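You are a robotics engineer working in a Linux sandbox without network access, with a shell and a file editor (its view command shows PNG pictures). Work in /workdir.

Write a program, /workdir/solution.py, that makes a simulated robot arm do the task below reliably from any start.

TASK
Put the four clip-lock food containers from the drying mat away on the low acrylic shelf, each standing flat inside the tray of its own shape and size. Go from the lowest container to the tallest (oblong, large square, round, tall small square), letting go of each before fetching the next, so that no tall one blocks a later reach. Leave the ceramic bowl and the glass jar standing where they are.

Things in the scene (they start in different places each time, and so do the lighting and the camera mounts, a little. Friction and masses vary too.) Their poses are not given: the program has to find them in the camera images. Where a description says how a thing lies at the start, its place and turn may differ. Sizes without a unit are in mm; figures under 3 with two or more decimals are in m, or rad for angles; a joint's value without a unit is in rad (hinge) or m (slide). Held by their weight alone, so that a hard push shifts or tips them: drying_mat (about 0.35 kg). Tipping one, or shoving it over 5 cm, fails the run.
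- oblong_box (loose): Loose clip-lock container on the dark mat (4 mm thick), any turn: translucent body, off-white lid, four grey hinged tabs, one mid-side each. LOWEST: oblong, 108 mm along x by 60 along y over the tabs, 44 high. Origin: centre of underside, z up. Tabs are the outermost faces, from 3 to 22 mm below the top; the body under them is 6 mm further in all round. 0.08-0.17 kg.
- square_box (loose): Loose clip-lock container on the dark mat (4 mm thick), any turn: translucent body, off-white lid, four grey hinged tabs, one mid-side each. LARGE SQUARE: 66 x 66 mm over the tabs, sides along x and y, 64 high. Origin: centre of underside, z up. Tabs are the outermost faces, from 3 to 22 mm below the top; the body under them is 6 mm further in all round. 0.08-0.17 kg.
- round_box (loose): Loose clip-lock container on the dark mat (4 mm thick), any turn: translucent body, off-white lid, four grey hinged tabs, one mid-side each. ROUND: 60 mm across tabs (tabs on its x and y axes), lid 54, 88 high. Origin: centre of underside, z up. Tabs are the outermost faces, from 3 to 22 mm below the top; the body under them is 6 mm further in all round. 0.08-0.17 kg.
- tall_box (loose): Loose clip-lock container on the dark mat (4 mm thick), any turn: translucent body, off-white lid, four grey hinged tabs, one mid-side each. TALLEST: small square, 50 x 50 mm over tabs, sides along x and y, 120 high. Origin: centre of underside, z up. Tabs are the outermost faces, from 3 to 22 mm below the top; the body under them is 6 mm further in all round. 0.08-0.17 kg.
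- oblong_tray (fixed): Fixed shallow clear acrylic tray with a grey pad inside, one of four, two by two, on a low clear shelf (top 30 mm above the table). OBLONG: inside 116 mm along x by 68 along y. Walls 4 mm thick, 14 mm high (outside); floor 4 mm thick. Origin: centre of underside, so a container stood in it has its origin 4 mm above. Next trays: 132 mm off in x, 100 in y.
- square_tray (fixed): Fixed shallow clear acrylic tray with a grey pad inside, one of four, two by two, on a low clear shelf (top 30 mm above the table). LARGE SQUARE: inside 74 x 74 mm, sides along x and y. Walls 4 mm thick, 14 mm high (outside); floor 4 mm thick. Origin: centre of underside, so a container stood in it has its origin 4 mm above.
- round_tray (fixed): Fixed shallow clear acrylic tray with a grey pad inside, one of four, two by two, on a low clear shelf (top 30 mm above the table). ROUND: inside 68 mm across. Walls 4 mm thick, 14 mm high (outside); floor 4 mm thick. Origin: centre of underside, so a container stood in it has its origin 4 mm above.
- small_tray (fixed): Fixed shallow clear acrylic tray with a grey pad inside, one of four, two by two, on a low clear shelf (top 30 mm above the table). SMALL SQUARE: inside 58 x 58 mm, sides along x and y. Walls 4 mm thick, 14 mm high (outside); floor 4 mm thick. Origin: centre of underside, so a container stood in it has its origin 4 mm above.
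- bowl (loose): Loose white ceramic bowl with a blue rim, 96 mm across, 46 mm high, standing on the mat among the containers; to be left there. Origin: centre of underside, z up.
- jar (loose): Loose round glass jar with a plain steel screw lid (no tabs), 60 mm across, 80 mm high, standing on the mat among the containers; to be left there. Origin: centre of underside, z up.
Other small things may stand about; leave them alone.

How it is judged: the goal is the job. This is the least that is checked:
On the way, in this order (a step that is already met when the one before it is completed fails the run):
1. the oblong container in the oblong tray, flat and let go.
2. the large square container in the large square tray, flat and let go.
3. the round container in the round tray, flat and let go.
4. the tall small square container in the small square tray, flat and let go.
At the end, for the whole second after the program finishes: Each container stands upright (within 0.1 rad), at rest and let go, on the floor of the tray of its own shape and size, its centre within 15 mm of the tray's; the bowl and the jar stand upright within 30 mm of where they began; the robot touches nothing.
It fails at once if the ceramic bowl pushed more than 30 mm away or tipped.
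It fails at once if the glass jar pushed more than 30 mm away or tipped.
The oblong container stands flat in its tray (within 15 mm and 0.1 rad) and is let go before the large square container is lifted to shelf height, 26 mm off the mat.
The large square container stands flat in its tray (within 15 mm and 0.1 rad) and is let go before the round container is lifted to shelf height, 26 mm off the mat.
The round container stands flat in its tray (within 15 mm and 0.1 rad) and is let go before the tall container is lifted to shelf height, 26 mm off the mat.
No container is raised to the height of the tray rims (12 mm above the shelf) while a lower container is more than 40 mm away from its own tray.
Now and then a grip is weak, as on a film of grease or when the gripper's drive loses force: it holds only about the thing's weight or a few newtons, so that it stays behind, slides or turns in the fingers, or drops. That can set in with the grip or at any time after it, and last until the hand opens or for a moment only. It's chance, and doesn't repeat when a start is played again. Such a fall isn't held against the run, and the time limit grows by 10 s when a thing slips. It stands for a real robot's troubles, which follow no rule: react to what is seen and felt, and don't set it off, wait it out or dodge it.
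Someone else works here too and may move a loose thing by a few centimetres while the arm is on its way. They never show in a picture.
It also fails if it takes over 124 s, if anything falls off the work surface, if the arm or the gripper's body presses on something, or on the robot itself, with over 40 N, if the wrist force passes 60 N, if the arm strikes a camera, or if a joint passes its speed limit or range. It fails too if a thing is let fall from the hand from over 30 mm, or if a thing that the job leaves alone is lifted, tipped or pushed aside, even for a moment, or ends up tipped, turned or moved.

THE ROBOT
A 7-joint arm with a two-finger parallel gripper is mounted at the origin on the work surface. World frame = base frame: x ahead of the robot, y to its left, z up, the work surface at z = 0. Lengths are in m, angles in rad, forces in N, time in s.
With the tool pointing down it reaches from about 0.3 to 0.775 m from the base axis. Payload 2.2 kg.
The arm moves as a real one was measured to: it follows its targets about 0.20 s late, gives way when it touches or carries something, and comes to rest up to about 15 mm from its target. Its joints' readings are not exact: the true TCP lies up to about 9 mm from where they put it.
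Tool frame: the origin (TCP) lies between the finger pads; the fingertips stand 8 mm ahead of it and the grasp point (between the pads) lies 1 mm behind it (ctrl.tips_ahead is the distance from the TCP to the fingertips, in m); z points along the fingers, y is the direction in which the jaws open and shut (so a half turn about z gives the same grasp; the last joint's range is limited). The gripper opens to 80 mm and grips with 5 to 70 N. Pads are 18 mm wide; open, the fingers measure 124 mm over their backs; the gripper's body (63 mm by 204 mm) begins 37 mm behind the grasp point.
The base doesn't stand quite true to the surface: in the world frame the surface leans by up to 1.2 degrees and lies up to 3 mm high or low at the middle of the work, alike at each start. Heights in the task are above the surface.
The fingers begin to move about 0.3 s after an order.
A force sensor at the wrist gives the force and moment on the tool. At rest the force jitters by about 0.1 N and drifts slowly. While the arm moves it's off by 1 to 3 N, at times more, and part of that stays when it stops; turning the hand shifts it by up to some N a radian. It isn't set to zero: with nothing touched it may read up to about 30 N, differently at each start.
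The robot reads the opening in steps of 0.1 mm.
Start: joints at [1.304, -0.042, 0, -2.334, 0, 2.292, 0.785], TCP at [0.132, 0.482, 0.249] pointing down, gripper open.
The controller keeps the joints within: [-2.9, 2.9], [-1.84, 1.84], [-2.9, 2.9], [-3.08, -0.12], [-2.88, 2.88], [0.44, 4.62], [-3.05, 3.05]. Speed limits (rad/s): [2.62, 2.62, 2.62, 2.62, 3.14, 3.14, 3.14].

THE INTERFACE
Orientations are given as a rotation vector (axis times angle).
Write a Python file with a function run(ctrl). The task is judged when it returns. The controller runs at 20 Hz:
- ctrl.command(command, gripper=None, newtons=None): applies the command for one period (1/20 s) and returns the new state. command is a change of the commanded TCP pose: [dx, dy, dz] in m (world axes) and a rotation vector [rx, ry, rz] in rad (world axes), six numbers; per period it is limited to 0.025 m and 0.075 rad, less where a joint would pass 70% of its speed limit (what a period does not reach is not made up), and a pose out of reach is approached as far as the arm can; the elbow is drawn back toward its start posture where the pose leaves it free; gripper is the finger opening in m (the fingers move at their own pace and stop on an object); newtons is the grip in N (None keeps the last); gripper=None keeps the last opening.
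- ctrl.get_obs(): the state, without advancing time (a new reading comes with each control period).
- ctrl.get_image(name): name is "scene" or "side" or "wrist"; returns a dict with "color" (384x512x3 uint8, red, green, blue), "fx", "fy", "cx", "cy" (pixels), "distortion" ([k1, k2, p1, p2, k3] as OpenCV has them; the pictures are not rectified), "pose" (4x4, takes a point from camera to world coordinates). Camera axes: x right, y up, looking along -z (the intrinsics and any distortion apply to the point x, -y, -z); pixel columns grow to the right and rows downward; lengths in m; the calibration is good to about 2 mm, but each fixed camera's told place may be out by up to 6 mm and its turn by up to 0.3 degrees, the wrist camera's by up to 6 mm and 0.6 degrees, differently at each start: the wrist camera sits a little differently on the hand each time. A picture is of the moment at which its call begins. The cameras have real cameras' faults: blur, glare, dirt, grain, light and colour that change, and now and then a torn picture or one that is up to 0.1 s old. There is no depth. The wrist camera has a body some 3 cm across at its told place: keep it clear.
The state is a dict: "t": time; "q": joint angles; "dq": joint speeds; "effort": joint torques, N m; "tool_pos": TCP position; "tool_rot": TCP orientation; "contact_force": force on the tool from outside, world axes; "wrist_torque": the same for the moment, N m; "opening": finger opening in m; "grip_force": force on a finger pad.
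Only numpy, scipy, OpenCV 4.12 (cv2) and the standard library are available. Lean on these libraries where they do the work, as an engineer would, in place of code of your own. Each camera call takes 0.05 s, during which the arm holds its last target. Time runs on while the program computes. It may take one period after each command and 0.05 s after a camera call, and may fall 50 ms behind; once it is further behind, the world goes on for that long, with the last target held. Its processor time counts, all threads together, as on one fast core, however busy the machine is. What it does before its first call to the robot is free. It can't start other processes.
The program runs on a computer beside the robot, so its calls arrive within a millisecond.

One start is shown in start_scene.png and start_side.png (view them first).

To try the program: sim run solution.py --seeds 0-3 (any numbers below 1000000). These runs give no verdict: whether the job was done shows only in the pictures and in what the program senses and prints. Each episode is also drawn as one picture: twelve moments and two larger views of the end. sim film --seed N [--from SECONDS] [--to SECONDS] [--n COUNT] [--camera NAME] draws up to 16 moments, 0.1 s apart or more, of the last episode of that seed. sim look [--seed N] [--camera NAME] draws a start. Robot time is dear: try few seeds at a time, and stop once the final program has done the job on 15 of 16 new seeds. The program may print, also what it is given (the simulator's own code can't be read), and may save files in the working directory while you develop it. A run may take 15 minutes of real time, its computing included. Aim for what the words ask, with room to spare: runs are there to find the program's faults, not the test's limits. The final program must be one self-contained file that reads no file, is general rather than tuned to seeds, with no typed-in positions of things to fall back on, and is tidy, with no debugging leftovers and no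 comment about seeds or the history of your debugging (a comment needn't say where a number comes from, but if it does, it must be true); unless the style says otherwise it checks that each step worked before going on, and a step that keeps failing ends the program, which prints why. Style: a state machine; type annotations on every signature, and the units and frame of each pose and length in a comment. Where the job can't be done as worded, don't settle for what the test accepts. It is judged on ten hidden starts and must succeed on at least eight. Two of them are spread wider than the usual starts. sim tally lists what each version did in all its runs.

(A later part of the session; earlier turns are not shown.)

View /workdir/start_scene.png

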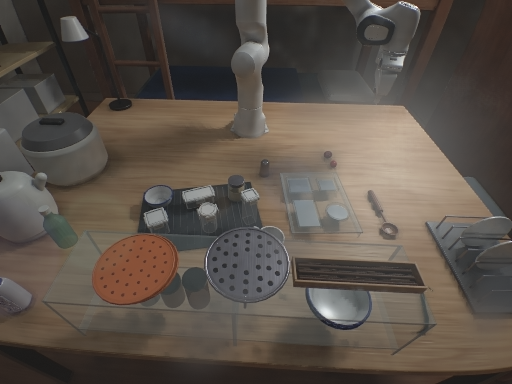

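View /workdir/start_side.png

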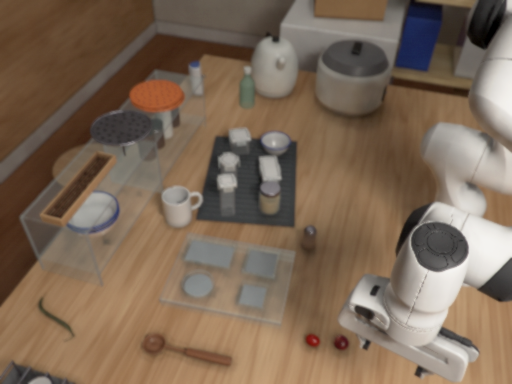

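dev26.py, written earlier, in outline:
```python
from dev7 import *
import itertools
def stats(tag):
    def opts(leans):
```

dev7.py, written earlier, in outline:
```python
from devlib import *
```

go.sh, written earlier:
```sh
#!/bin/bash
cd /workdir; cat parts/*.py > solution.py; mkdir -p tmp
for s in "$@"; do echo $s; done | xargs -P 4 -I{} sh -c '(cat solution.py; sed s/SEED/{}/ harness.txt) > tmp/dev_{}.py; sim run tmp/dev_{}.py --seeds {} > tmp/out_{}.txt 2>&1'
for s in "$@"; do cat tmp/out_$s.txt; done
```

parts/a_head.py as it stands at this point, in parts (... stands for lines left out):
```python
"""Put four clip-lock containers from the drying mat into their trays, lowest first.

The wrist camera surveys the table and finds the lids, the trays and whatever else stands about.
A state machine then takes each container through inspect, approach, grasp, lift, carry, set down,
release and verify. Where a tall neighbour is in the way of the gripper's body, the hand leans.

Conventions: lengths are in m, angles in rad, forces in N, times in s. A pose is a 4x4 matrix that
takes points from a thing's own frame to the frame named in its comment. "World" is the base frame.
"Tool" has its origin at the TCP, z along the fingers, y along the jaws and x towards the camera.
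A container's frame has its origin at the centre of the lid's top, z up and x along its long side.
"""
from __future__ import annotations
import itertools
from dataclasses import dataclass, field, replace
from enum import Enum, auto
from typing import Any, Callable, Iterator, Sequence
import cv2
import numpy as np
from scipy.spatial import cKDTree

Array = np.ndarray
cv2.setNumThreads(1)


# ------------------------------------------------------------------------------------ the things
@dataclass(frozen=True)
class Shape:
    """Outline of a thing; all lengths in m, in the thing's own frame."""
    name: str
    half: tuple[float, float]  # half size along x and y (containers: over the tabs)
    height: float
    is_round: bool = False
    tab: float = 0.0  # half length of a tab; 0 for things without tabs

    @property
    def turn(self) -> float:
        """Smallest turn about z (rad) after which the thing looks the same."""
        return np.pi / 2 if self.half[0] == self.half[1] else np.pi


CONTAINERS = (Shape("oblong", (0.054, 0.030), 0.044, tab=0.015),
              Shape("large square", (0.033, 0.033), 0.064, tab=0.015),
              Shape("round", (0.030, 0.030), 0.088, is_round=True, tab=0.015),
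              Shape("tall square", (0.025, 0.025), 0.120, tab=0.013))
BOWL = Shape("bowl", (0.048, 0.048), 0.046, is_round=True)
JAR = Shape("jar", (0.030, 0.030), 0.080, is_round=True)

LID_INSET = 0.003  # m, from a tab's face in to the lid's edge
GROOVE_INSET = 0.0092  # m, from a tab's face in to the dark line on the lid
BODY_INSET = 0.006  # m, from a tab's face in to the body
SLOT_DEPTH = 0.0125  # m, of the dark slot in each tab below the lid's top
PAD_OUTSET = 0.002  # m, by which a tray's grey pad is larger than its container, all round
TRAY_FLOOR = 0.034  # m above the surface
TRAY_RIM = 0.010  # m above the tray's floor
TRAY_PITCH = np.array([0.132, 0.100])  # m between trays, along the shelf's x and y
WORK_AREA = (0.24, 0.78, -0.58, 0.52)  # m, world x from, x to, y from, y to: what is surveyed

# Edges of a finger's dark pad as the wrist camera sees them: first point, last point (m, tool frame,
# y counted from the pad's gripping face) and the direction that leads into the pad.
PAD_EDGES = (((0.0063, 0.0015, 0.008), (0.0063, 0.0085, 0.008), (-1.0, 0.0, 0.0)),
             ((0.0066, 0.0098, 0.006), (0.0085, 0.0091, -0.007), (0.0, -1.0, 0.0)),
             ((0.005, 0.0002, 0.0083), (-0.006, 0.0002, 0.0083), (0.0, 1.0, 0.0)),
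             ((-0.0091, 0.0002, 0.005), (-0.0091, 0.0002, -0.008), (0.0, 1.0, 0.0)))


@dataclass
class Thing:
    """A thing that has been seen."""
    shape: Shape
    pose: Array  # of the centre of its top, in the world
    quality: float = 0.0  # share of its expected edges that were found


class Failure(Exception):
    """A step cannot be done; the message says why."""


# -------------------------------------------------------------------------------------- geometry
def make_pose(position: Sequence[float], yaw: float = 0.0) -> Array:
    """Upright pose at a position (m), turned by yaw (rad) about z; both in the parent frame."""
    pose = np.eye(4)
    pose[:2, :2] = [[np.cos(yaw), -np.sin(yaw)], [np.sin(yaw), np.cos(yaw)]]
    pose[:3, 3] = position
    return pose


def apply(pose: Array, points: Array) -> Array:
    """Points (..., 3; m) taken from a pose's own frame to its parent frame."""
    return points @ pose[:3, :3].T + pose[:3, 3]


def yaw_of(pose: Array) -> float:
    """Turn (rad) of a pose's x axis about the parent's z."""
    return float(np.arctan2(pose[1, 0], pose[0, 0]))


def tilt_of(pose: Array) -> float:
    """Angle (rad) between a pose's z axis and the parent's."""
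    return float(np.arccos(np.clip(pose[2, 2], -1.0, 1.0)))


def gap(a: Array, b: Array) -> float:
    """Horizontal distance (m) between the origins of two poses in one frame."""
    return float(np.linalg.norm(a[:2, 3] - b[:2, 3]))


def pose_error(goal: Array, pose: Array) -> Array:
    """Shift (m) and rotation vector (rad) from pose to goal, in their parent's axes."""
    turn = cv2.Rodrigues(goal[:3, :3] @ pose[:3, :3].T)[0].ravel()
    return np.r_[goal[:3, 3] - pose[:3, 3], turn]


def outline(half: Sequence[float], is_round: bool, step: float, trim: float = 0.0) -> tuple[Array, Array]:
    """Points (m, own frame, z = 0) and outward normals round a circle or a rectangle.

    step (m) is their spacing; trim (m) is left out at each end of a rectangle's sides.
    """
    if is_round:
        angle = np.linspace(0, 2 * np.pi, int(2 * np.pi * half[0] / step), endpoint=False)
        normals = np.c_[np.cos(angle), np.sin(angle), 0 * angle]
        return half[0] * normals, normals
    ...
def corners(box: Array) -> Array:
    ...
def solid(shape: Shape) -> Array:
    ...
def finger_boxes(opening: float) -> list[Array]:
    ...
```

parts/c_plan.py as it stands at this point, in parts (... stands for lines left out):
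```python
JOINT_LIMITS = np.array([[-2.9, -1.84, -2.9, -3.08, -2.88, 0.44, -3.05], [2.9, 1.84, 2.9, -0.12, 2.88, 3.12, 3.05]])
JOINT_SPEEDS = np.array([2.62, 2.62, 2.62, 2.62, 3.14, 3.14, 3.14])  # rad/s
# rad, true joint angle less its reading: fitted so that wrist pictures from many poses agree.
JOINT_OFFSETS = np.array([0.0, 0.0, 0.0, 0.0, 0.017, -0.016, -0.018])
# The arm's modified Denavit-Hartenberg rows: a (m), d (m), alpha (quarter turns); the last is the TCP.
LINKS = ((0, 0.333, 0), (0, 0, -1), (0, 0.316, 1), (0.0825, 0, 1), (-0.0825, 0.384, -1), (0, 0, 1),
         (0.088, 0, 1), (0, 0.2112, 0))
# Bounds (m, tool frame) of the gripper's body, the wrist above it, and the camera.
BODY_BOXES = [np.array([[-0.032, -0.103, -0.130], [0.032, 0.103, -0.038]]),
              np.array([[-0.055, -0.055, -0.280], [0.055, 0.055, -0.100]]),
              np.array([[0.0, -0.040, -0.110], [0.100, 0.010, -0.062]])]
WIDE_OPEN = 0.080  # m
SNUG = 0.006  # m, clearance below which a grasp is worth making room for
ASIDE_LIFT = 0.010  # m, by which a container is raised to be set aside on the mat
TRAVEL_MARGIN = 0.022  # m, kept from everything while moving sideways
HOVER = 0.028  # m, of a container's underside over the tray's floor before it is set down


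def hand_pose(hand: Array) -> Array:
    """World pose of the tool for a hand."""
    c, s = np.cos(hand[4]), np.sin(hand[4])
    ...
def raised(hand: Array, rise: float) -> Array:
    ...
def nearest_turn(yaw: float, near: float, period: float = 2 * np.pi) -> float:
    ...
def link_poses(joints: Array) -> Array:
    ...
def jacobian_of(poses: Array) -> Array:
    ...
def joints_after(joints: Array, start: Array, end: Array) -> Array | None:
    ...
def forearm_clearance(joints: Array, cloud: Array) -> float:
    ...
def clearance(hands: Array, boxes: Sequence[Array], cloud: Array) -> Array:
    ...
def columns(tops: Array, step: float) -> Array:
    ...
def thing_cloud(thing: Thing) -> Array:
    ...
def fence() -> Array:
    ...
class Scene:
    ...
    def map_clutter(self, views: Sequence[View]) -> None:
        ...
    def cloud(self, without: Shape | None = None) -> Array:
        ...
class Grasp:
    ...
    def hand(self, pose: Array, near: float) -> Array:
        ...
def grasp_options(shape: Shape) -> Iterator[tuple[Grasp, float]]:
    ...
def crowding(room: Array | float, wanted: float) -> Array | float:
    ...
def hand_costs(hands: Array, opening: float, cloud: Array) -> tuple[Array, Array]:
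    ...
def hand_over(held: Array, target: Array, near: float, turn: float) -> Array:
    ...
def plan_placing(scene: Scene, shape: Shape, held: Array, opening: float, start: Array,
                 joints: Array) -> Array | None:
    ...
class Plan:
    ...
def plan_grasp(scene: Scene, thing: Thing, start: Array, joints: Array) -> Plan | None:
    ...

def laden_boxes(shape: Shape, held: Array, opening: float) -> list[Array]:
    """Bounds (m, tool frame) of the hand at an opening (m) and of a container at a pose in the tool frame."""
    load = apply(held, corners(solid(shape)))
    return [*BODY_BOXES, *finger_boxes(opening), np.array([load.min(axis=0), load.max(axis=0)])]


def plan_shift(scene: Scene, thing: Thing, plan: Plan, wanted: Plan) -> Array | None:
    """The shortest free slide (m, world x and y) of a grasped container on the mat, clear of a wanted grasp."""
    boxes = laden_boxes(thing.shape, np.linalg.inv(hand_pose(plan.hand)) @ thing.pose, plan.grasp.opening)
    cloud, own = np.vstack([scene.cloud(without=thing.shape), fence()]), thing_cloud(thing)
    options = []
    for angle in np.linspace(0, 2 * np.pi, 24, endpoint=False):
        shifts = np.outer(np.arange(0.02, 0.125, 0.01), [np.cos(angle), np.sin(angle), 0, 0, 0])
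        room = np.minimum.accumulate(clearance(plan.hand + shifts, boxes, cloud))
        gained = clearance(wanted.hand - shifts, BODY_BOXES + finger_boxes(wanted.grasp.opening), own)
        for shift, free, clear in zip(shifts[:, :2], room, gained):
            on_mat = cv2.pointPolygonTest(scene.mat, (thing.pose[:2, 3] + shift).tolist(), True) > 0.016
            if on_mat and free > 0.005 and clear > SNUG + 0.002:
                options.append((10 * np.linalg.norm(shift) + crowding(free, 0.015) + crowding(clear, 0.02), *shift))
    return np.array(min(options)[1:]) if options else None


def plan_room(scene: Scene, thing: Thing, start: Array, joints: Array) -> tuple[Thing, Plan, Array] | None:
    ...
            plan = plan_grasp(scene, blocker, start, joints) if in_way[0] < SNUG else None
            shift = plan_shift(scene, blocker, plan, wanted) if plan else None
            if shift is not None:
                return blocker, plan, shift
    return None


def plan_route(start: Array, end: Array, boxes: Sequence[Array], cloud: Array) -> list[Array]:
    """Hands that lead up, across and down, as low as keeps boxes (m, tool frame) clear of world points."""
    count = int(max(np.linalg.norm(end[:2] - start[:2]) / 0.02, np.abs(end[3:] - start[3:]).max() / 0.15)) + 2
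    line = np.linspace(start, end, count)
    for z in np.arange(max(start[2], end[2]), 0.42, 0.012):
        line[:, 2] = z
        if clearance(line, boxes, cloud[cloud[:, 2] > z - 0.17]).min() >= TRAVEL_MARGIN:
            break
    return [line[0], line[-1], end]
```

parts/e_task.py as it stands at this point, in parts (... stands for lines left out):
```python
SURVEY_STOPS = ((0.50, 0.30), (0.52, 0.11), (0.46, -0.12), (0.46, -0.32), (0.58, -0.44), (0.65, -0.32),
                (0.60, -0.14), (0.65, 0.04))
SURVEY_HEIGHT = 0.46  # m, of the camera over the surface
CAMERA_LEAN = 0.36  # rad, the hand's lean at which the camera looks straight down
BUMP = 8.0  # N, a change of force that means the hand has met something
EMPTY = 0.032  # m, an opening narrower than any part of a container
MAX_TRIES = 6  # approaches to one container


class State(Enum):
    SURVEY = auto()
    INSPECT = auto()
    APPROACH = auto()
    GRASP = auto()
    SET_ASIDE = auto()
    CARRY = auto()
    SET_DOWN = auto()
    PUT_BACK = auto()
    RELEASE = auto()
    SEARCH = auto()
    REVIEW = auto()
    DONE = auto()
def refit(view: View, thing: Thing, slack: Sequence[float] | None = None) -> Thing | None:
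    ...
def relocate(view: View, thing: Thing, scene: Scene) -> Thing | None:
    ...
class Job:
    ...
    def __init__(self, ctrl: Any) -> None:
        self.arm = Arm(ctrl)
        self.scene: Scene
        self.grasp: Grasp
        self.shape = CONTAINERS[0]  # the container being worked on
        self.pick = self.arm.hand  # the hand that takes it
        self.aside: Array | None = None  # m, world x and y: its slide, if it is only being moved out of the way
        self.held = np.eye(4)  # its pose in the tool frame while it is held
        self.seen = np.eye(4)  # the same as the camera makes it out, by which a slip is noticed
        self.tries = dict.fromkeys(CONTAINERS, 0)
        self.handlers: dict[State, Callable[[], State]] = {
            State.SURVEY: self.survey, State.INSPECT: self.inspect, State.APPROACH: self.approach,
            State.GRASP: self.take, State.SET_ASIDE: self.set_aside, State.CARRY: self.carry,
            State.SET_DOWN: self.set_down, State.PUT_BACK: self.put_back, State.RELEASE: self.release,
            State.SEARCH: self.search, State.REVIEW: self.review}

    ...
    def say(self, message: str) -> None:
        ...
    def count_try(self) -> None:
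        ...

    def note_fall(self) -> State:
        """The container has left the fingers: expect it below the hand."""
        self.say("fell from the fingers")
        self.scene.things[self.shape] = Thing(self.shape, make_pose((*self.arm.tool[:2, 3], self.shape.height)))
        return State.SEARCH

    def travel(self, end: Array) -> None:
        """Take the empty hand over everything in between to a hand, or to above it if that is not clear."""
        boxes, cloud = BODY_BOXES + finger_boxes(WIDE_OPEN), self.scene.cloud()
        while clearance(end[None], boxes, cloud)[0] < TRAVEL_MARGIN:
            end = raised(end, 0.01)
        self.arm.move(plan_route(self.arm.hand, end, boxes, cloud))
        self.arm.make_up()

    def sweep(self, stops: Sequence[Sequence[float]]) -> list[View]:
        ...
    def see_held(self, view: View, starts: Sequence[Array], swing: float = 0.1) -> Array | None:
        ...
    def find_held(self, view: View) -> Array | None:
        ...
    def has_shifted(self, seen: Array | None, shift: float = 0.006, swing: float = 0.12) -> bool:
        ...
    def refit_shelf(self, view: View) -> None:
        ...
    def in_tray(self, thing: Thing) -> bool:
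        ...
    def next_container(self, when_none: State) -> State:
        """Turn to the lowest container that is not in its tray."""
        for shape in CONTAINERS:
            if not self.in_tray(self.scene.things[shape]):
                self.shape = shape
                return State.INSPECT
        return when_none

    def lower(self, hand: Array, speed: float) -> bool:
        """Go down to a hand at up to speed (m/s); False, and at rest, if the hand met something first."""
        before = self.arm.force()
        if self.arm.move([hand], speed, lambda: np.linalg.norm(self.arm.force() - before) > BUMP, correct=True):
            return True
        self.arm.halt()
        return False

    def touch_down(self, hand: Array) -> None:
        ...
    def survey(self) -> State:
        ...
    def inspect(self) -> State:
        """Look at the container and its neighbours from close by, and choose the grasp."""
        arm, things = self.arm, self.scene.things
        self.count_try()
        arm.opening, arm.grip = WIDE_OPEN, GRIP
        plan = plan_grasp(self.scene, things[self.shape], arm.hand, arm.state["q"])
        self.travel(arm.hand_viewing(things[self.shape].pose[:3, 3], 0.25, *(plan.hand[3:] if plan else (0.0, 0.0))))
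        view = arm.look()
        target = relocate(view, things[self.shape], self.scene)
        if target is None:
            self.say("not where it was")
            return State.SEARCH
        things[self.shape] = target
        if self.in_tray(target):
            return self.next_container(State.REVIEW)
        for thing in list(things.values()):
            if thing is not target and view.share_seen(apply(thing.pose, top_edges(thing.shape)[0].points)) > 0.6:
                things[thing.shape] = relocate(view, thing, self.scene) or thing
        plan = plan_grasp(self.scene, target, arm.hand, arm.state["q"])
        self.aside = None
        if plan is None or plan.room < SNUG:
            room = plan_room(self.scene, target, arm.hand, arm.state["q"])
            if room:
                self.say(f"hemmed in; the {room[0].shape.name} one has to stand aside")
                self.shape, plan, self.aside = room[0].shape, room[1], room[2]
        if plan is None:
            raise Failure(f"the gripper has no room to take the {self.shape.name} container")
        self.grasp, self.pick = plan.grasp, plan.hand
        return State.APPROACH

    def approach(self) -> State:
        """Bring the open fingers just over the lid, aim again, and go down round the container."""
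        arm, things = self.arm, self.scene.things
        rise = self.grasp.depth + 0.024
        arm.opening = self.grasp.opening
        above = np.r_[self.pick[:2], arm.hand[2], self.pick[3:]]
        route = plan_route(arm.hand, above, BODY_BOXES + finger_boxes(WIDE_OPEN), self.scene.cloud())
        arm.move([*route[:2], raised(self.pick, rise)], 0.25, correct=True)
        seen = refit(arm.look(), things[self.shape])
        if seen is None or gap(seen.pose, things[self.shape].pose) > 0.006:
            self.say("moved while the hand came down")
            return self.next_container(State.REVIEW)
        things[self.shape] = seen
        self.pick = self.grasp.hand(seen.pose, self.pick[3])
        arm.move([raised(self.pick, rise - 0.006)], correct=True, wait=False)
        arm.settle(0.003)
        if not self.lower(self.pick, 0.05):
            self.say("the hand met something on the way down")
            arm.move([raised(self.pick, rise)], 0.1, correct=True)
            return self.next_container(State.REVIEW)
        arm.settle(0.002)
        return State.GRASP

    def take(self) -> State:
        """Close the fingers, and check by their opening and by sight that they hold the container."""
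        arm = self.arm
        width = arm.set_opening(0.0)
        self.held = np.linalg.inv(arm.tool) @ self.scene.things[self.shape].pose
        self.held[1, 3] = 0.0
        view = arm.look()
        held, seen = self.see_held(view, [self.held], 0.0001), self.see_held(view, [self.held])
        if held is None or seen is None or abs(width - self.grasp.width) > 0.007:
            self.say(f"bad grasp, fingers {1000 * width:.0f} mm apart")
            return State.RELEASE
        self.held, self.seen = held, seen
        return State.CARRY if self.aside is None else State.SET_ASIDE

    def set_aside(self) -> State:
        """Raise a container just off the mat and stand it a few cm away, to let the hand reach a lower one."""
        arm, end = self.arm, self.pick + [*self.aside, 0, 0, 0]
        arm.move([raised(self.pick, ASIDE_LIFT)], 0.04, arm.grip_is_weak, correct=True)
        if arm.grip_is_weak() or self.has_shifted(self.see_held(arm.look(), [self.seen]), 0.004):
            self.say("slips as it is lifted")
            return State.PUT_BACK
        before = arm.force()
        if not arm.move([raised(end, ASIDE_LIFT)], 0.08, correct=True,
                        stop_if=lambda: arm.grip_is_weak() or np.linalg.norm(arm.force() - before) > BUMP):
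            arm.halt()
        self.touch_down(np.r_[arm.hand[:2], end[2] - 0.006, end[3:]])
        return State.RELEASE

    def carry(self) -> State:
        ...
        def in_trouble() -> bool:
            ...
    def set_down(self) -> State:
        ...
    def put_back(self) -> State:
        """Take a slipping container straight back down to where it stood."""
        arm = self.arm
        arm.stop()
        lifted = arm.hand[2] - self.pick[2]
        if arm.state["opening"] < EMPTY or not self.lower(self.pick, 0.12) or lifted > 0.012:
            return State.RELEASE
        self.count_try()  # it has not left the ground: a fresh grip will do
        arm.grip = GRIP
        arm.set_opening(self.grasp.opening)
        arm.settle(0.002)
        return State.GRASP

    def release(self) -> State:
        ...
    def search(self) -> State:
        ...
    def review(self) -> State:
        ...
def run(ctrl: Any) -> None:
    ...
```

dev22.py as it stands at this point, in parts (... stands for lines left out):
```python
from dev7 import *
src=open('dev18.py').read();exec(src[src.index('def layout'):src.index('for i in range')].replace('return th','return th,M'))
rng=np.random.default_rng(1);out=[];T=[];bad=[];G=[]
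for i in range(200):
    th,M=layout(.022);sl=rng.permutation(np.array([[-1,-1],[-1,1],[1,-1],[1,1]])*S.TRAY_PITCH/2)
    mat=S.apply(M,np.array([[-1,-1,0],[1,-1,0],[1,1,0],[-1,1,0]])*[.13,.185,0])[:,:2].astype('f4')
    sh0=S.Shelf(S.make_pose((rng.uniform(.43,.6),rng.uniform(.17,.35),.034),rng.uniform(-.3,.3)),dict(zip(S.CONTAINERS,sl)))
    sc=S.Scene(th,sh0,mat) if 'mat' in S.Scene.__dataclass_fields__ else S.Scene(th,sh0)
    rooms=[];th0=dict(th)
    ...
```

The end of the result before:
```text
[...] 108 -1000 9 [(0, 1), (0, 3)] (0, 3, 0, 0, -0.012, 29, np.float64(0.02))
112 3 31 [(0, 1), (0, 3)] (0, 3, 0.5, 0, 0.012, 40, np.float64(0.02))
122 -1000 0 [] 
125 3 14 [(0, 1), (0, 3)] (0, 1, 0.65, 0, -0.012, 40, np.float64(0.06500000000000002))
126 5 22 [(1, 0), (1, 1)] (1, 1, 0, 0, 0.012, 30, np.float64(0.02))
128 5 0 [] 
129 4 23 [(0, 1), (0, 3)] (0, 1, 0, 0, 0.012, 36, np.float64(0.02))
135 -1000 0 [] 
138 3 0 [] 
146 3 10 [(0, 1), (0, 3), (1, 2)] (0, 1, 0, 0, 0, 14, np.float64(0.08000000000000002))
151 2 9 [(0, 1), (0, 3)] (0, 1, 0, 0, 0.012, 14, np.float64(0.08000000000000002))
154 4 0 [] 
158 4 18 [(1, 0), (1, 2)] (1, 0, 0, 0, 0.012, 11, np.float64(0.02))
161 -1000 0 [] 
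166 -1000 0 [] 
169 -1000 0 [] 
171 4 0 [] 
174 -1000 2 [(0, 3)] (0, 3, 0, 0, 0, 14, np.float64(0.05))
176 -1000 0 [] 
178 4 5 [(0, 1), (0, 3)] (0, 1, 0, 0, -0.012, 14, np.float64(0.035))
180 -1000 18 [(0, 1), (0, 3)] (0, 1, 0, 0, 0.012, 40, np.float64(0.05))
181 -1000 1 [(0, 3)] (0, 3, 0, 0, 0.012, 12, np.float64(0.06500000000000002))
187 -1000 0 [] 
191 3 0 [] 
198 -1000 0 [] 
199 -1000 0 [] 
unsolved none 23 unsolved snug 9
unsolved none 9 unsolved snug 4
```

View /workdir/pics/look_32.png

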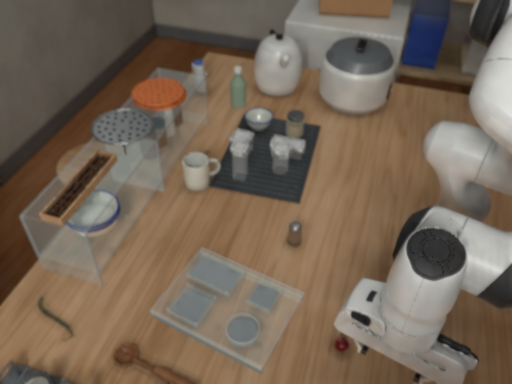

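```bash
cd /workdir && cat > dev28.py <<'E'
from dev26 import *
W=float(sys.argv[1]);ROLLS=eval(sys.argv[2])
if W<.03:
    BB=list(S.BODY_BOXES);S.BODY_BOXES[:]=[np.array([[-W,-0.103,-0.130],[W,0.103,-0.038]]),np.array([[-0.032,-0.05,-0.130],[0.032,0.05,-0.06]]),*BB[1:]]
hp=S.hand_pose
def hp6(h):
    p=hp(h)
    if len(h)>5: p[:3,:3]=p[:3,:3]@cv2.Rodrigues(np.array([h[5],0,0.]))[0]
    return p
S.hand_pose=hp6
r=stats('base')
def mk(th,s0): return S.Scene(th,s0,None)
def pushed(pose,pt,d,L,c):
    p=pose.copy();out=[]
    for k in range(int(L/.005)):
        rr=p[:2,:2]@pt;t=np.array([-rr[1],rr[0]]);v=np.linalg.solve(np.eye(2)+np.outer(t,t)/c**2,.005*d);w=t@v/c**2
        p=S.make_pose(p[:3,3]+[*v,0],S.yaw_of(p)+w);out.append(p)
    return out
res=[];bad=[]
for i in np.where(r<.005)[0]:
    th,s0=LAY[i];sc=mk(th,s0);t=th[ob];cloud=sc.cloud(without=ob);cloud=cloud[np.linalg.norm(cloud[:,:2]-t.pose[:2,3],axis=1)<.35];found=[];kd=S.cKDTree(cloud[:,:2])
    own=S.apply(t.pose,np.vstack([S.outline(ob.half,False,.002)[0]-[0,0,z] for z in (0,.004,.008,.012)]))
    pushes=[((x,s*.03),(0,-s)) for x in (-.038,-.02,0,.02,.038) for s in (-1,1)]+[((s*.054,y),(-s,0)) for y in (-.015,0,.015) for s in (-1,1)]
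    for (pt,n),da in itertools.product(pushes,(0,)):
        pt=np.array(pt);d=t.pose[:2,:2]@n;P=pushed(t.pose,pt,d,.09,.04);L=None
        for k in range(3,len(P),3):
            t2=S.Thing(ob,P[k])
            if kd.query(S.thing_cloud(t2)[:,:2])[0].min()<.008: break
            pl=S.plan_grasp(mk({**th,ob:t2},s0),t2,h1,q1)
            if pl and pl.room>.008: L=.005*(k+1);break
        if L is None: continue
        d6=np.r_[d,0,0,0,0]
        for yaw,lean,roll in itertools.product(np.arange(-np.pi,np.pi,np.pi/8),(0,.3,.6),ROLLS):
            h=np.r_[S.apply(t.pose,np.r_[pt,-.003-.005*lean]),yaw,lean,roll]
            h=h-.018*d6
            hs=h+np.linspace(0,L+.008,4)[:,None]*d6
            room=min(S.clearance(hs,S.BODY_BOXES,cloud).min(),S.clearance(hs,S.finger_boxes(0),cloud).min()+.002)
            if room>.006 and S.clearance(h[None],S.BODY_BOXES,own)[0]>.004 and S.joints_after(q1,np.r_[h1,0],h) is not None: found.append((tuple(pt.tolist()),lean,roll,round(room*1e3),L));break
    res.append((r[i],found))
    if not found and r[i]<0: bad.append(int(i))
print(sys.argv[1:],'unsolved none',sum(a<0 and not f for a,f in res),'unsolved snug',sum(a>0 and not f for a,f in res),bad)
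E
(python3 dev28.py .032 "(0,)" & python3 dev28.py .032 "(0,.45,-.45)" & python3 dev28.py .021 "(0,)" & python3 dev28.py .021 "(0,.45,-.45)"; wait) | grep -v '^\[ 0'
```

```text
base fail 20 <6 42 <10 65
['.021', '(0,)'] unsolved none 3 unsolved snug 0 [17, 35, 161]
base fail 20 <6 42 <10 65
['.021', '(0,.45,-.45)'] unsolved none 2 unsolved snug 0 [17, 35]
base fail 34 <6 58 <10 90
['.032', '(0,)'] unsolved none 10 unsolved snug 1 [11, 23, 32, 35, 57, 122, 161, 166, 174, 181]
base fail 34 <6 58 <10 90
['.032', '(0,.45,-.45)'] unsolved none 7 unsolved snug 1 [23, 35, 57, 122, 166, 174, 181]
```

```bash
cd /workdir && cat parts/*.py > tmp/probe.py && cat >> tmp/probe.py <<'E'


def run(ctrl):
    np.set_printoptions(precision=4, suppress=True)
    j = Job(ctrl); j.survey(); arm = j.arm
    t = j.scene.things[CONTAINERS[3]]
    j.travel(arm.hand_viewing(t.pose[:3, 3], 0.22, 0, 0)); t = refit(arm.look(), t); top = t.pose[:3, 3]; print(top)
    arm.opening = 0.0
    def probe(lean, p, yaw):
        h = np.array([0, 0, 0, yaw, lean]); h[:3] = top - apply(hand_pose(h), np.array(p))
        if joints_after(arm.state['q'], arm.hand, raised(h, .03)) is None: print('no ik', lean, p); return
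        hi = raised(h, 0.0); hi[2] = max(h[2], arm.hand[2]) + 0.05
        arm.move([np.r_[arm.hand[:2], hi[2], arm.hand[3:]], hi, raised(h, 0.012)], 0.25); arm.move([arm.hand], correct=True); arm.settle(0.002)
        f0 = arm.force()[2]; tr = []
        for z in np.arange(h[2] + .012, h[2] - .032, -0.0007):
            arm.step(np.r_[h[:2], z, h[3:]], True); tr.append((arm.force()[2] - f0, arm.tool.copy()))
            if tr[-1][0] > 3.5: break
        T = tr[-1][1]; up = T[2, :3]
        print('lean', lean, 'aim', p, 'lid centre in tool', apply(np.linalg.inv(T), top), 'support', (T[2, 3] - top[2]).round(4), 'down', -up, 'f', np.round([a for a, _ in tr[-6:]], 1))
        arm.halt(); arm.move([raised(arm.hand, 0.02)], 0.1)
    probe(0.0, (0, 0, 0.010), 1.4)
    probe(0.0, (0, -0.085, -0.036), 1.4)
    probe(0.8, (-0.03, -0.080, -0.038), 1.4)
    probe(0.8, (-0.03, 0.080, -0.038), 1.4)
    probe(1.25, (-0.032, 0.080, -0.06), 1.4)
    probe(1.25, (-0.032, -0.080, -0.06), 1.4)
    probe(1.25, (-0.032, -0.045, -0.06), 1.4)
E
sim run tmp/probe.py --seeds 21
```

```text
seed 21: ran (56.23 s, 1.23 s of it while the program computed)
  peaks (forces smoothed over 0.04 s; joint_speed as a share of its limit): {'wrist_N': 5.84, 'joint_speed': 0.45}
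  printed:
    [ 0.4223 -0.1904  0.1216]
    lean 0.0 aim (0, 0, 0.01) lid centre in tool [ 0.0004 -0.0013  0.0087] support 0.0087 down [ 0.0018 -0.0021  1.    ] f [0.2 0.1 1.1 2.7 3.4 4.8]
    lean 0.0 aim (0, -0.085, -0.036) lid centre in tool [-0.0005 -0.0847 -0.0376] support -0.0376 down [-0.0034 -0.0004  1.    ] f [ 0.7  0.1  0.1 -0.1  0.8  4. ]
    lean 0.8 aim (-0.03, -0.08, -0.038) lid centre in tool [-0.0232 -0.0802 -0.0462] support -0.0152 down [-0.7207 -0.0017  0.6933] f [ 0.4  0.4 -0.1 -0.1 -0.1  5.7]
    lean 0.8 aim (-0.03, 0.08, -0.038) lid centre in tool [-0.0224  0.0796 -0.0456] support -0.0161 down [-0.7181 -0.0049  0.696 ] f [1.8 1.7 2.  2.8 3.3 4.2]
    lean 1.25 aim (-0.032, 0.08, -0.06) lid centre in tool [-0.0242  0.0787 -0.0628] support 0.0029 down [-0.9507 -0.0072  0.31  ] f [0.3 2.7 2.1 2.2 2.9 3.6]
    lean 1.25 aim (-0.032, -0.08, -0.06) lid centre in tool [-0.0246 -0.0801 -0.063 ] support 0.0034 down [-0.9497  0.0028  0.3132] f [-0.   2.9  1.8  2.8  3.2  4.3]
    lean 1.25 aim (-0.032, -0.045, -0.06) lid centre in tool [-0.0244 -0.0441 -0.0631] support 0.0033 down [-0.9494  0.0007  0.3141] f [-0.1 -0.3 -0.4 -0.1 -0.2  6.7]
seed 21 drawn, picture: /workdir/pics/film_23_21.png
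1 run
```

```bash
cd /workdir && cat ed.py && cat > e1.py <<'E'
from ed import edit
edit('parts/a_head.py',
('''A state machine then takes each container through inspect, approach, grasp, lift, carry, set down,
release and verify. Where a tall neighbour is in the way of the gripper's body, the hand leans.
''','''A state machine then takes each container through inspect, approach, grasp, carry, set down and
release. Where a taller neighbour is in the way of the gripper's body, the hand leans; where that is
not enough, the container whose turn it is gets nudged clear with the fingertips first.
'''),
("BODY_INSET = 0.006  # m, from a tab's face in to the body\n",""))
edit('parts/c_plan.py',
('''# Bounds (m, tool frame) of the gripper's body, the wrist above it, and the camera.
BODY_BOXES = [np.array([[-0.032, -0.103, -0.130], [0.032, 0.103, -0.038]]),
''','''# Bounds (m, tool frame) of the gripper's tapering body in three steps, the wrist above it, and the camera.
BODY_BOXES = [np.array([[-0.019, -0.103, -0.130], [0.019, 0.103, -0.038]]),
              np.array([[-0.025, -0.103, -0.130], [0.025, 0.103, -0.048]]),
              np.array([[-0.032, -0.103, -0.130], [0.032, 0.103, -0.066]]),
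'''),
('''ASIDE_LIFT = 0.010  # m, by which a container is raised to be set aside on the mat
''','''NUDGE_STEP = 0.005  # m, in which a nudge is worked out
'''),
(('def plan_shift','def plan_route'),'''@dataclass(frozen=True)
class Nudge:
    """A level push with the closed fingertips, which frees a container that is hemmed in."""
    start: Array  # hand
    end: Array  # hand
    result: Array  # pose in the world at which the container is expected afterwards


def fingertips(hand: Array, top: float) -> Array:
    """World points (m) on the corners of a hand's closed fingers, below world height top (m)."""
    points = np.array(list(itertools.product((-0.01, 0.01), (-0.013, 0.013), np.arange(-0.02, 0.009, 0.004))))
    points = apply(hand_pose(hand), points)
    return points[points[:, 2] < top]


def pushed(thing: Thing, hand: Array, inward: Array, steps: int, spread: float) -> list[Array]:
    """World poses of a container while closed fingers push its side, one per NUDGE_STEP, from a hand.

    inward is the side's inward normal (own frame); spread (m) is the mean distance of the base's
    friction from its centre. The list ends early if the fingers would slip off the side.
    """
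    pose, poses, half = thing.pose, [], np.array(thing.shape.half)
    tips, direction = fingertips(hand, pose[2, 3]), pose[:3, :2] @ inward
    for step in range(1, steps + 1):
        local = apply(np.linalg.inv(pose), tips + step * NUDGE_STEP * direction)[:, :2]
        depths, motion = local @ inward + half @ np.abs(inward), direction @ pose[:3, :2]
        contact = local[depths.argmax()]
        if motion @ inward < 0.7 or np.any((np.abs(contact) > half - LID_INSET) & (inward == 0)):
            break
        lever = np.array([-contact[1], contact[0]]) / spread
        slide = np.linalg.solve(np.eye(2) + np.outer(lever, lever), motion * max(depths.max(), 0) / (motion @ inward))
        pose = pose @ make_pose((*slide, 0.0), lever @ slide / spread)
        poses.append(pose)
    return poses


def nudges_at(scene: Scene, thing: Thing, spot: Array, inward: Array, start: Array, joints: Array) -> list[Nudge]:
    """Ever longer nudges that touch nothing else, at a spot (m, own frame) on a side with an inward normal.

    The arm comes from the hand start, at joint angles joints (rad).
    """
    cloud = scene.cloud(without=thing.shape)
    point, direction = apply(thing.pose, np.r_[spot, 0.0]), thing.pose[:2, :2] @ inward
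    hands = []
    for yaw, lean in itertools.product(np.arange(-np.pi, np.pi, np.pi / 8), (0.0, 0.3, 0.6)):
        hand = np.r_[point - (0, 0, 0.001 + 0.011 * lean), yaw, lean]
        lead = ((fingertips(hand, point[2]) - point)[:, :2] @ direction).max()
        hands.append(hand - (lead + 0.007) * np.r_[direction, 0, 0, 0])
    lengths = np.array([0.0, 0.025, 0.04, 0.055, 0.07, 0.09])
    paths = np.array(hands)[:, None] + lengths[:, None] * np.r_[direction, 0, 0, 0]
    room = np.minimum.accumulate(hand_costs(paths.reshape(-1, 5), 0.0, cloud)[0].reshape(paths.shape[:2]), axis=1)
    merit = np.clip(room - SNUG, 0, 0.008).sum(axis=1) - 0.01 * paths[:, 0, 4] - 0.002 * np.abs(paths[:, 0, 3])
    for index in [index for index in np.argsort(-merit) if room[index, 1] > SNUG][:5]:
        reached = joints_after(joints, start, paths[index, 0])
        if reached is not None and forearm_clearance(reached, np.vstack([cloud, fence()])) > 0.02:
            break
    else:
        return []
    # How far it will turn is uncertain, so it must stay clear both if it turns much and if it turns little.
    neighbours = cKDTree(cloud[:, :2])
    rim = outline(np.subtract(thing.shape.half, LID_INSET), thing.shape.is_round, 0.006)[0]
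    tracks = [pushed(thing, paths[index, 0], inward, round(lengths[-1] / NUDGE_STEP), share * np.hypot(*thing.shape.half))
              for share in (0.55, 0.85)]
    free = list(itertools.takewhile(
        lambda poses: all(neighbours.query(apply(pose, rim)[:, :2])[0].min() > 0.009
                          and cv2.pointPolygonTest(scene.mat, pose[:2, 3].tolist(), True) > 0.02 for pose in poses),
        zip(*tracks)))
    return [Nudge(paths[index, 0], paths[index, k], free[round(length / NUDGE_STEP) - 1][1])
            for k, length in enumerate(lengths) if k and room[index, k] > SNUG and round(length / NUDGE_STEP) <= len(free)]


def plan_nudge(scene: Scene, thing: Thing, start: Array, joints: Array) -> Nudge | None:
    """A short nudge that leaves room for a grasp; the arm comes from the hand start, at joint angles (rad)."""
    half, nudges = np.array(thing.shape.half), []
    if thing.shape.height > 2 * half[1]:  # it would tip
        return None
    for inward in np.array([[1.0, 0], [-1, 0], [0, 1], [0, -1]]):
        for share in (-0.7, -0.35, 0.0, 0.35, 0.7) if half @ np.abs(inward[::-1]) > 0.04 else (-0.4, 0.0, 0.4):
            nudges += nudges_at(scene, thing, half * (share * inward[::-1] - inward), inward, start, joints)
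    best, most = None, SNUG
    for nudge in sorted(nudges, key=lambda nudge: np.linalg.norm(nudge.end - nudge.start)):
        plan = plan_grasp(scene, Thing(thing.shape, nudge.result), start, joints)
        if plan and plan.room > most:
            best, most = nudge, plan.room
        if most > 2.5 * SNUG:
            break
    return best


'''))
edit('parts/e_task.py',
("    APPROACH = auto()\n    GRASP = auto()\n    SET_ASIDE = auto()\n","    NUDGE = auto()\n    APPROACH = auto()\n    GRASP = auto()\n"),
("        self.grasp: Grasp\n","        self.grasp: Grasp\n        self.push: Nudge\n"),
("        self.aside: Array | None = None  # m, world x and y: its slide, if it is only being moved out of the way\n",""),
('''State.INSPECT: self.inspect, State.APPROACH: self.approach,
            State.GRASP: self.take, State.SET_ASIDE: self.set_aside, State.CARRY: self.carry,
''','''State.INSPECT: self.inspect, State.NUDGE: self.nudge,
            State.APPROACH: self.approach, State.GRASP: self.take, State.CARRY: self.carry,
'''),
(("    def travel(self","    def sweep"),'''    def clear_above(self, hand: Array) -> Array:
        """A hand, raised until it is well clear of everything with its fingers open."""
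        cloud = self.scene.cloud()
        while clearance(hand[None], BODY_BOXES + finger_boxes(WIDE_OPEN), cloud)[0] < TRAVEL_MARGIN:
            hand = raised(hand, 0.01)
        return hand

    def route_to(self, end: Array) -> list[Array]:
        """Hands that take the empty hand over everything in between, and down to a hand."""
        return plan_route(self.arm.hand, end, BODY_BOXES + finger_boxes(WIDE_OPEN), self.scene.cloud())

    def travel(self, end: Array) -> None:
        """Take the empty hand to a hand, or to above it if that is not clear."""
        self.arm.move(self.route_to(self.clear_above(end)))
        self.arm.make_up()

'''),
(("        self.aside = None\n","        if plan is None:\n            raise"),'''        push = plan_nudge(self.scene, target, arm.hand, arm.state["q"]) if plan is None or plan.room < SNUG else None
        if push:
            self.push = push
            return State.NUDGE
'''),
("    def approach(self)",'''    def nudge(self) -> State:
        """Push a hemmed-in container clear with the closed fingertips; INSPECT then sees where it has got to."""
        arm, push, thing = self.arm, self.push, self.scene.things[self.shape]
        self.say("hemmed in; nudging it clear")
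        arm.opening = 0.0
        arm.move([*self.route_to(push.start)[:2], raised(push.start, 0.03)], 0.3, correct=True)
        view = arm.look()
        in_sight, seen = view.share_seen(apply(thing.pose, top_edges(self.shape)[0].points)) > 0.5, refit(view, thing)
        if in_sight and (seen is None or gap(seen.pose, thing.pose) > 0.006):
            self.say("moved while the hand came down")
        else:
            arm.settle(0.003)
            if self.feel_way(push.start, 0.05) and self.feel_way(push.end, 0.06):
                self.scene.things[self.shape] = Thing(self.shape, push.result)
        back = (push.start - push.end) * 0.006 / np.linalg.norm(push.start - push.end)
        arm.move([arm.hand + back, self.clear_above(arm.hand + back)], 0.25, correct=True, wait=False)
        return State.INSPECT

    def approach(self)'''),
('''        above = np.r_[self.pick[:2], arm.hand[2], self.pick[3:]]
        route = plan_route(arm.hand, above, BODY_BOXES + finger_boxes(WIDE_OPEN), self.scene.cloud())
        arm.move([*route[:2], raised''','''        arm.move([*self.route_to(self.pick)[:2], raised'''),
("State.CARRY if self.aside is None else State.SET_ASIDE","State.CARRY"),
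(("    def set_aside","    def carry"),""),
('''    def lower(self, hand: Array, speed: float) -> bool:
        """Go down to a hand''','''    def feel_way(self, hand: Array, speed: float) -> bool:
        """Go straight to a hand'''),
("self.lower(self.pick, 0.05)","self.feel_way(self.pick, 0.05)"),("self.lower(self.pick, 0.12)","self.feel_way(self.pick, 0.12)"))
edit('harness.txt',(" aside {self.aside}",""),("take set_aside","nudge take"),
("            if name == 'approach':","""            if name == 'inspect' and r is State.NUDGE: x = f"at {mm(th.pose[:3,3])} yaw {yaw_of(th.pose):.2f} start {self.push.start} end {self.push.end} expect {mm(self.push.result[:3,3])} yaw {yaw_of(self.push.result):.2f}"
            if name == 'approach':"""),('q{th.quality:.2f} yaw {self.pick','q{th.quality:.2f} own {yaw_of(th.pose):.2f} yaw {self.pick'))
E
python3 e1.py && cat > dev22.py <<'E'
from dev7 import *
src=open('dev18.py').read();exec(src[src.index('def layout'):src.index('for i in range')].replace('return th','return th,M'))
rng=np.random.default_rng(1);out=[];T=[];G=[]
for i in range(200):
    th,M=layout(.022);sl=rng.permutation(np.array([[-1,-1],[-1,1],[1,-1],[1,1]])*S.TRAY_PITCH/2)
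    mat=S.apply(M,np.array([[-1,-1,0],[1,-1,0],[1,1,0],[-1,1,0]])*[.136,.195,0])[:,:2].astype('f4')
    sc=S.Scene(th,S.Shelf(S.make_pose((rng.uniform(.43,.6),rng.uniform(.17,.35),.034),rng.uniform(-.3,.3)),dict(zip(S.CONTAINERS,sl))),mat)
    rooms=[];n=0
    for sh in S.CONTAINERS:
        p=S.plan_grasp(sc,th[sh],h1,q1)
        if p is None or p.room<S.SNUG:
            t=time.process_time();u=S.plan_nudge(sc,th[sh],h1,q1);T.append(time.process_time()-t)
            if u or p is None: G.append((i,sh,dict(th),u,p))
            if u: n+=1;th[sh]=S.Thing(sh,u.result);p=S.plan_grasp(sc,th[sh],h1,q1)
        rooms.append(p.room if p else -1);th[sh]=S.Thing(sh,sc.shelf.tray(sh)@S.make_pose((0,0,sh.height)))
    out.append(rooms+[n])
out=np.array(out);print('nudges',out[:,4].sum());out=out[:,:4];print('fail',(out<0).sum(0),'<4',((out>0)&(out<.004)).sum(0),'<6',((out>0)&(out<.006)).sum(0),'<10',((out>0)&(out<.01)).sum(0),'t',np.mean(T),max(T))
im=np.full((5*260,6*260,3),255,'u1')
for k,(i,sh,th,u,p) in enumerate(sorted(G,key=lambda g:g[3] is not None)[:30]):
    c=th[sh].pose[:2,3];o=np.array([k%6*260+130,k//6*260+130]);P=lambda q:((q[:,:2]-c)[:,::-1]*-550+o).astype('i4')
    for s,t in th.items():
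        q=S.apply(t.pose,S.outline(s.half,s.is_round,.004)[0])
        if np.abs(q[:,:2]-c).max()<.24:
            px=P(q);cv2.polylines(im,[cv2.convexHull(px)],True,(0,0,255) if s is sh else (0,0,0));cv2.putText(im,str(int(s.height*1000)),tuple((px.mean(0)-[12,-4]).astype(int).tolist()),0,.4,(200,0,0))
    if u:
        cv2.polylines(im,[cv2.convexHull(P(S.apply(u.result,S.outline(sh.half,False,.004)[0])))],True,(0,160,0))
        for h in (u.start,u.end): cv2.polylines(im,[cv2.convexHull(P(S.fingertips(h,1)))],True,(255,0,255))
        cv2.polylines(im,[cv2.convexHull(P(S.apply(S.hand_pose(u.start),S.corners(np.array([[-.02,-.103,-.07],[.02,.103,-.038]])))))],True,(255,180,100))
    cv2.putText(im,f'{i} {c.round(2)} {round(p.room*1e3) if p else None}',tuple((o-[125,115]).tolist()),0,.4,(0,100,0))
cv2.imwrite('m.png',im)
E
python3 dev22.py
```

View /workdir/m.png

```text
def edit(path,*pairs):
    s=open(path).read()
    for a,b in pairs:
        if isinstance(a,tuple):
            i=s.index(a[0]);j=s.index(a[1],i) if a[1] else len(s);s=s[:i]+b+s[j:]
        else:
            assert a in s,a
            s=s.replace(a,b)
    open(path,'w').write(s)
[ 0.4811 -0.0868 -0.403  -2.22   -0.0997  2.4972  0.9277]
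nudges 37.0
fail [5 0 1 0] <4 [0 1 0 0] <6 [0 1 0 0] <10 [31  7  0  0] t 1.031142149250001 1.5631242800000003
```

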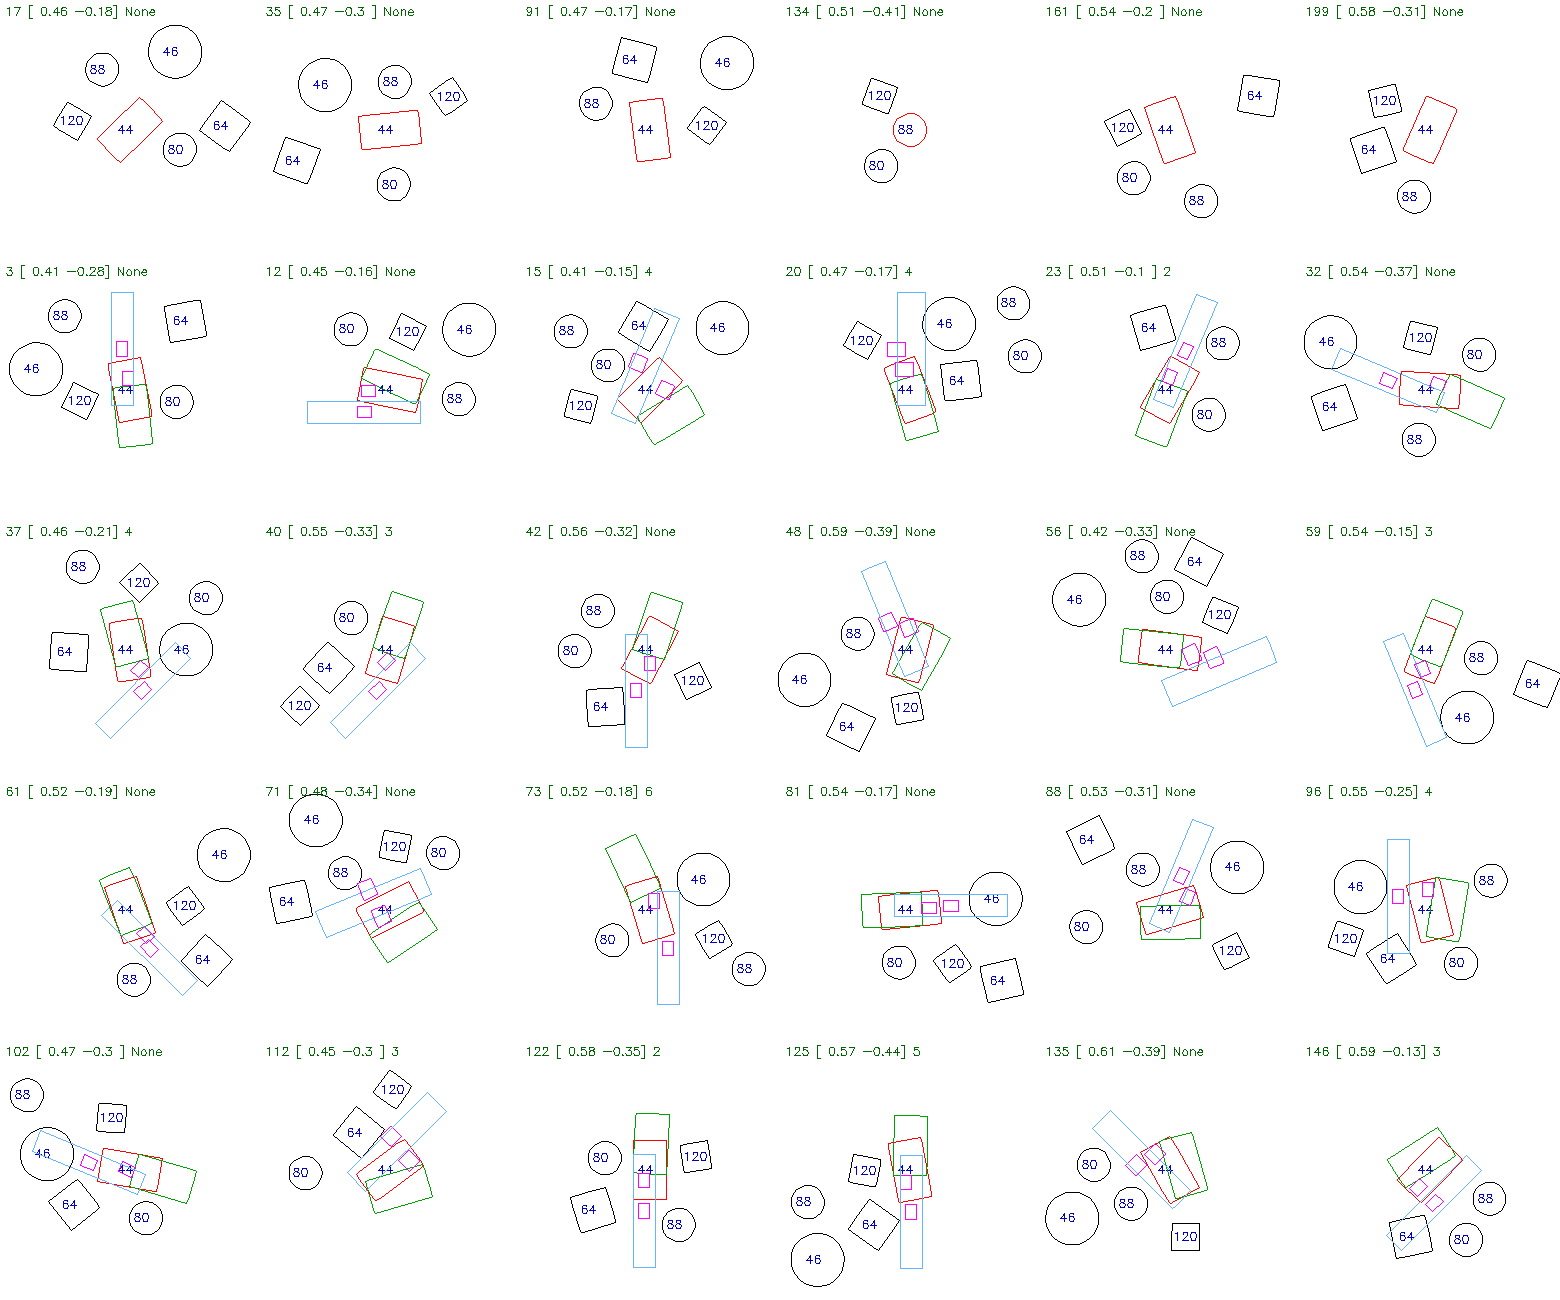

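```bash
cd /workdir && cp harness.txt harness0.txt && cat >> harness.txt <<'E'

_pg = plan_grasp; _p0 = []
def plan_grasp(scene, thing, start, joints):
    if not _p0: _p0.append(thing.pose)
    if thing.shape is not CONTAINERS[0]: raise Failure('test over')
    return None if gap(thing.pose, _p0[0]) < 0.022 else _pg(scene, thing, start, joints)
E
./go.sh 0 20 21; cp harness0.txt harness.txt
```

```text
seed 0: ran (42.62 s, 2.32 s of it while the program computed)
  peaks (forces smoothed over 0.04 s; joint_speed as a share of its limit): {'wrist_N': 5.28, 'joint_speed': 0.45}
  printed:
       [0.0-13.8] survey mount [ 3.8 -2.2  2.7] [('tall square', [594.0, -130.0, 119.0], 0.99), ('round', [487.0, -198.0, 87.0], 0.9), ('large square', [627.0, -246.0, 63.0], 1.0), ('oblong', [487.0, -284.0, 43.0], 1.0), ('bowl', [616.0, -392.0, 45.0], 0.9), ('jar', [490.0, -390.0, 79.0], 0.61)]
       [13.8-17.4] inspect at [ 486.8 -285.6   44.8] yaw 0.02 start [ 0.5608 -0.2722  0.0437 -1.5708  0.    ] end [ 0.5208 -0.2729  0.0437 -1.5708  0.    ] expect [ 453.9 -287.1   44.8] yaw 0.04
      17.4 s  oblong container: hemmed in; nudging it clear
       [17.4-24.9] nudge 
       [24.9-27.9] inspect [ 453.1 -287.2   45.2] q1.00 own 0.10 yaw 0.10 lean 0.0 back 0.041 d 0.005 room [16.3][40.]
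       [27.9-31.3] approach [ 453.4 -288.4   45.3] q1.00 err [ 1.1 -1.   0.1  0.1  0.1  0.5]
       [31.3-32.1] take w 53.5 held [41.7  0.  -4.6] lean 0.001
       [36.4-39.2] set_down w 53.5 held [41.8 -0.1  1.2] lean 0.098 off [-0.8 -1.3 -0.2] shelfmove [ 0.3 -2.7  0. ]
      41.3 s  oblong container: stands in its tray
       [39.2-41.3] release off [-0.5 -1.1  0.3] tilt 0.017 yaw -0.012 q1.00
    Stopped in state INSPECT: test over.
seed 0 drawn, picture: /workdir/pics/film_25_0.png
1 run
seed 20: ran (41.21 s, 2.56 s of it while the program computed)
  peaks (forces smoothed over 0.04 s; joint_speed as a share of its limit): {'wrist_N': 5.35, 'joint_speed': 0.45}
  printed:
       [0.0-13.8] survey mount [-0.  -0.6  3.1] [('tall square', [394.0, -275.0, 119.0], 1.0), ('round', [438.0, -120.0, 87.0], 0.85), ('large square', [318.0, -313.0, 65.0], 1.0), ('oblong', [480.0, -261.0, 44.0], 1.0), ('bowl', [448.0, -384.0, 46.0], 0.85), ('jar', [537.0, -144.0, 80.0], 0.67)]
       [13.8-17.4] inspect at [ 481.8 -261.7   46. ] yaw 2.19 start [ 0.5354 -0.3161  0.045   0.7854  0.    ] end [ 0.5122 -0.2836  0.045   0.7854  0.    ] expect [ 459.1 -241.    46. ] yaw 2.32
      17.4 s  oblong container: hemmed in; nudging it clear
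       [17.4-24.5] nudge 
       [24.5-27.7] inspect [ 457.4 -243.2   44.3] q1.00 own 2.36 yaw 2.36 lean 0.5 back 0.041 d 0.005 room [15.1][12.9]
       [27.7-31.1] approach [ 457.5 -241.9   44.8] q1.00 err [ 1.7 -0.4  0.8  1.  -4.3 -2.4]
       [31.1-31.9] take w 53.5 held [38.5  0.8 13.6] lean 0.501
       [35.8-38.1] set_down w 53.5 held [38.5  0.8 13.6] lean 0.501 off [-0.  -0.3  1.2] shelfmove [ 2.5 -0.8 -0. ]
      39.9 s  oblong container: stands in its tray
       [38.1-39.9] release off [-1.6 -1.  -0.5] tilt 0.005 yaw 0.002 q0.98
    Stopped in state INSPECT: test over.
seed 20 drawn, picture: /workdir/pics/film_26_20.png
1 run
seed 21: ran (42.11 s, 2.31 s of it while the program computed)
  peaks (forces smoothed over 0.04 s; joint_speed as a share of its limit): {'wrist_N': 5.32, 'joint_speed': 0.45}
  printed:
       [0.0-13.8] survey mount [-1.6 -0.5  2.5] [('tall square', [422.0, -191.0, 121.0], 1.0), ('round', [450.0, -284.0, 85.0], 0.84), ('large square', [534.0, -27.0, 66.0], 1.0), ('oblong', [532.0, -146.0, 45.0], 0.99), ('bowl', [576.0, -276.0, 47.0], 0.8), ('jar', [399.0, -35.0, 81.0], 0.47)]
       [13.8-17.1] inspect at [ 531.2 -144.4   46.4] yaw 2.80 start [ 0.4631 -0.1072  0.0454  1.5708  0.    ] end [ 0.5008 -0.1207  0.0454  1.5708  0.    ] expect [ 561.1 -157.7   46.4] yaw 2.75
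      17.1 s  oblong container: hemmed in; nudging it clear
       [17.1-25.0] nudge 
       [25.0-28.5] inspect [ 560.1 -159.8   46.3] q1.00 own 2.69 yaw -0.45 lean 0.0 back 0.003 d 0.013 room [23.6][18.9]
       [28.5-31.9] approach [ 560.5 -158.    46.6] q1.00 err [ 0.9 -0.2 -0.9 -2.3 -1.2 -0.5]
       [31.9-32.7] take w 59.8 held [  3.7  -0.2 -11.3] lean -0.002
       [36.3-38.7] set_down w 59.8 held [  3.7  -0.2 -11.3] lean -0.002 off [1.1 0.4 1.3] shelfmove [-2.6  2.4  0. ]
      40.8 s  oblong container: stands in its tray
       [38.7-40.8] release off [1.2 0.2 1.5] tilt 0.020 yaw -0.014 q1.00
    Stopped in state INSPECT: test over.
seed 21 drawn, picture: /workdir/pics/film_24_21.png
1 run
```

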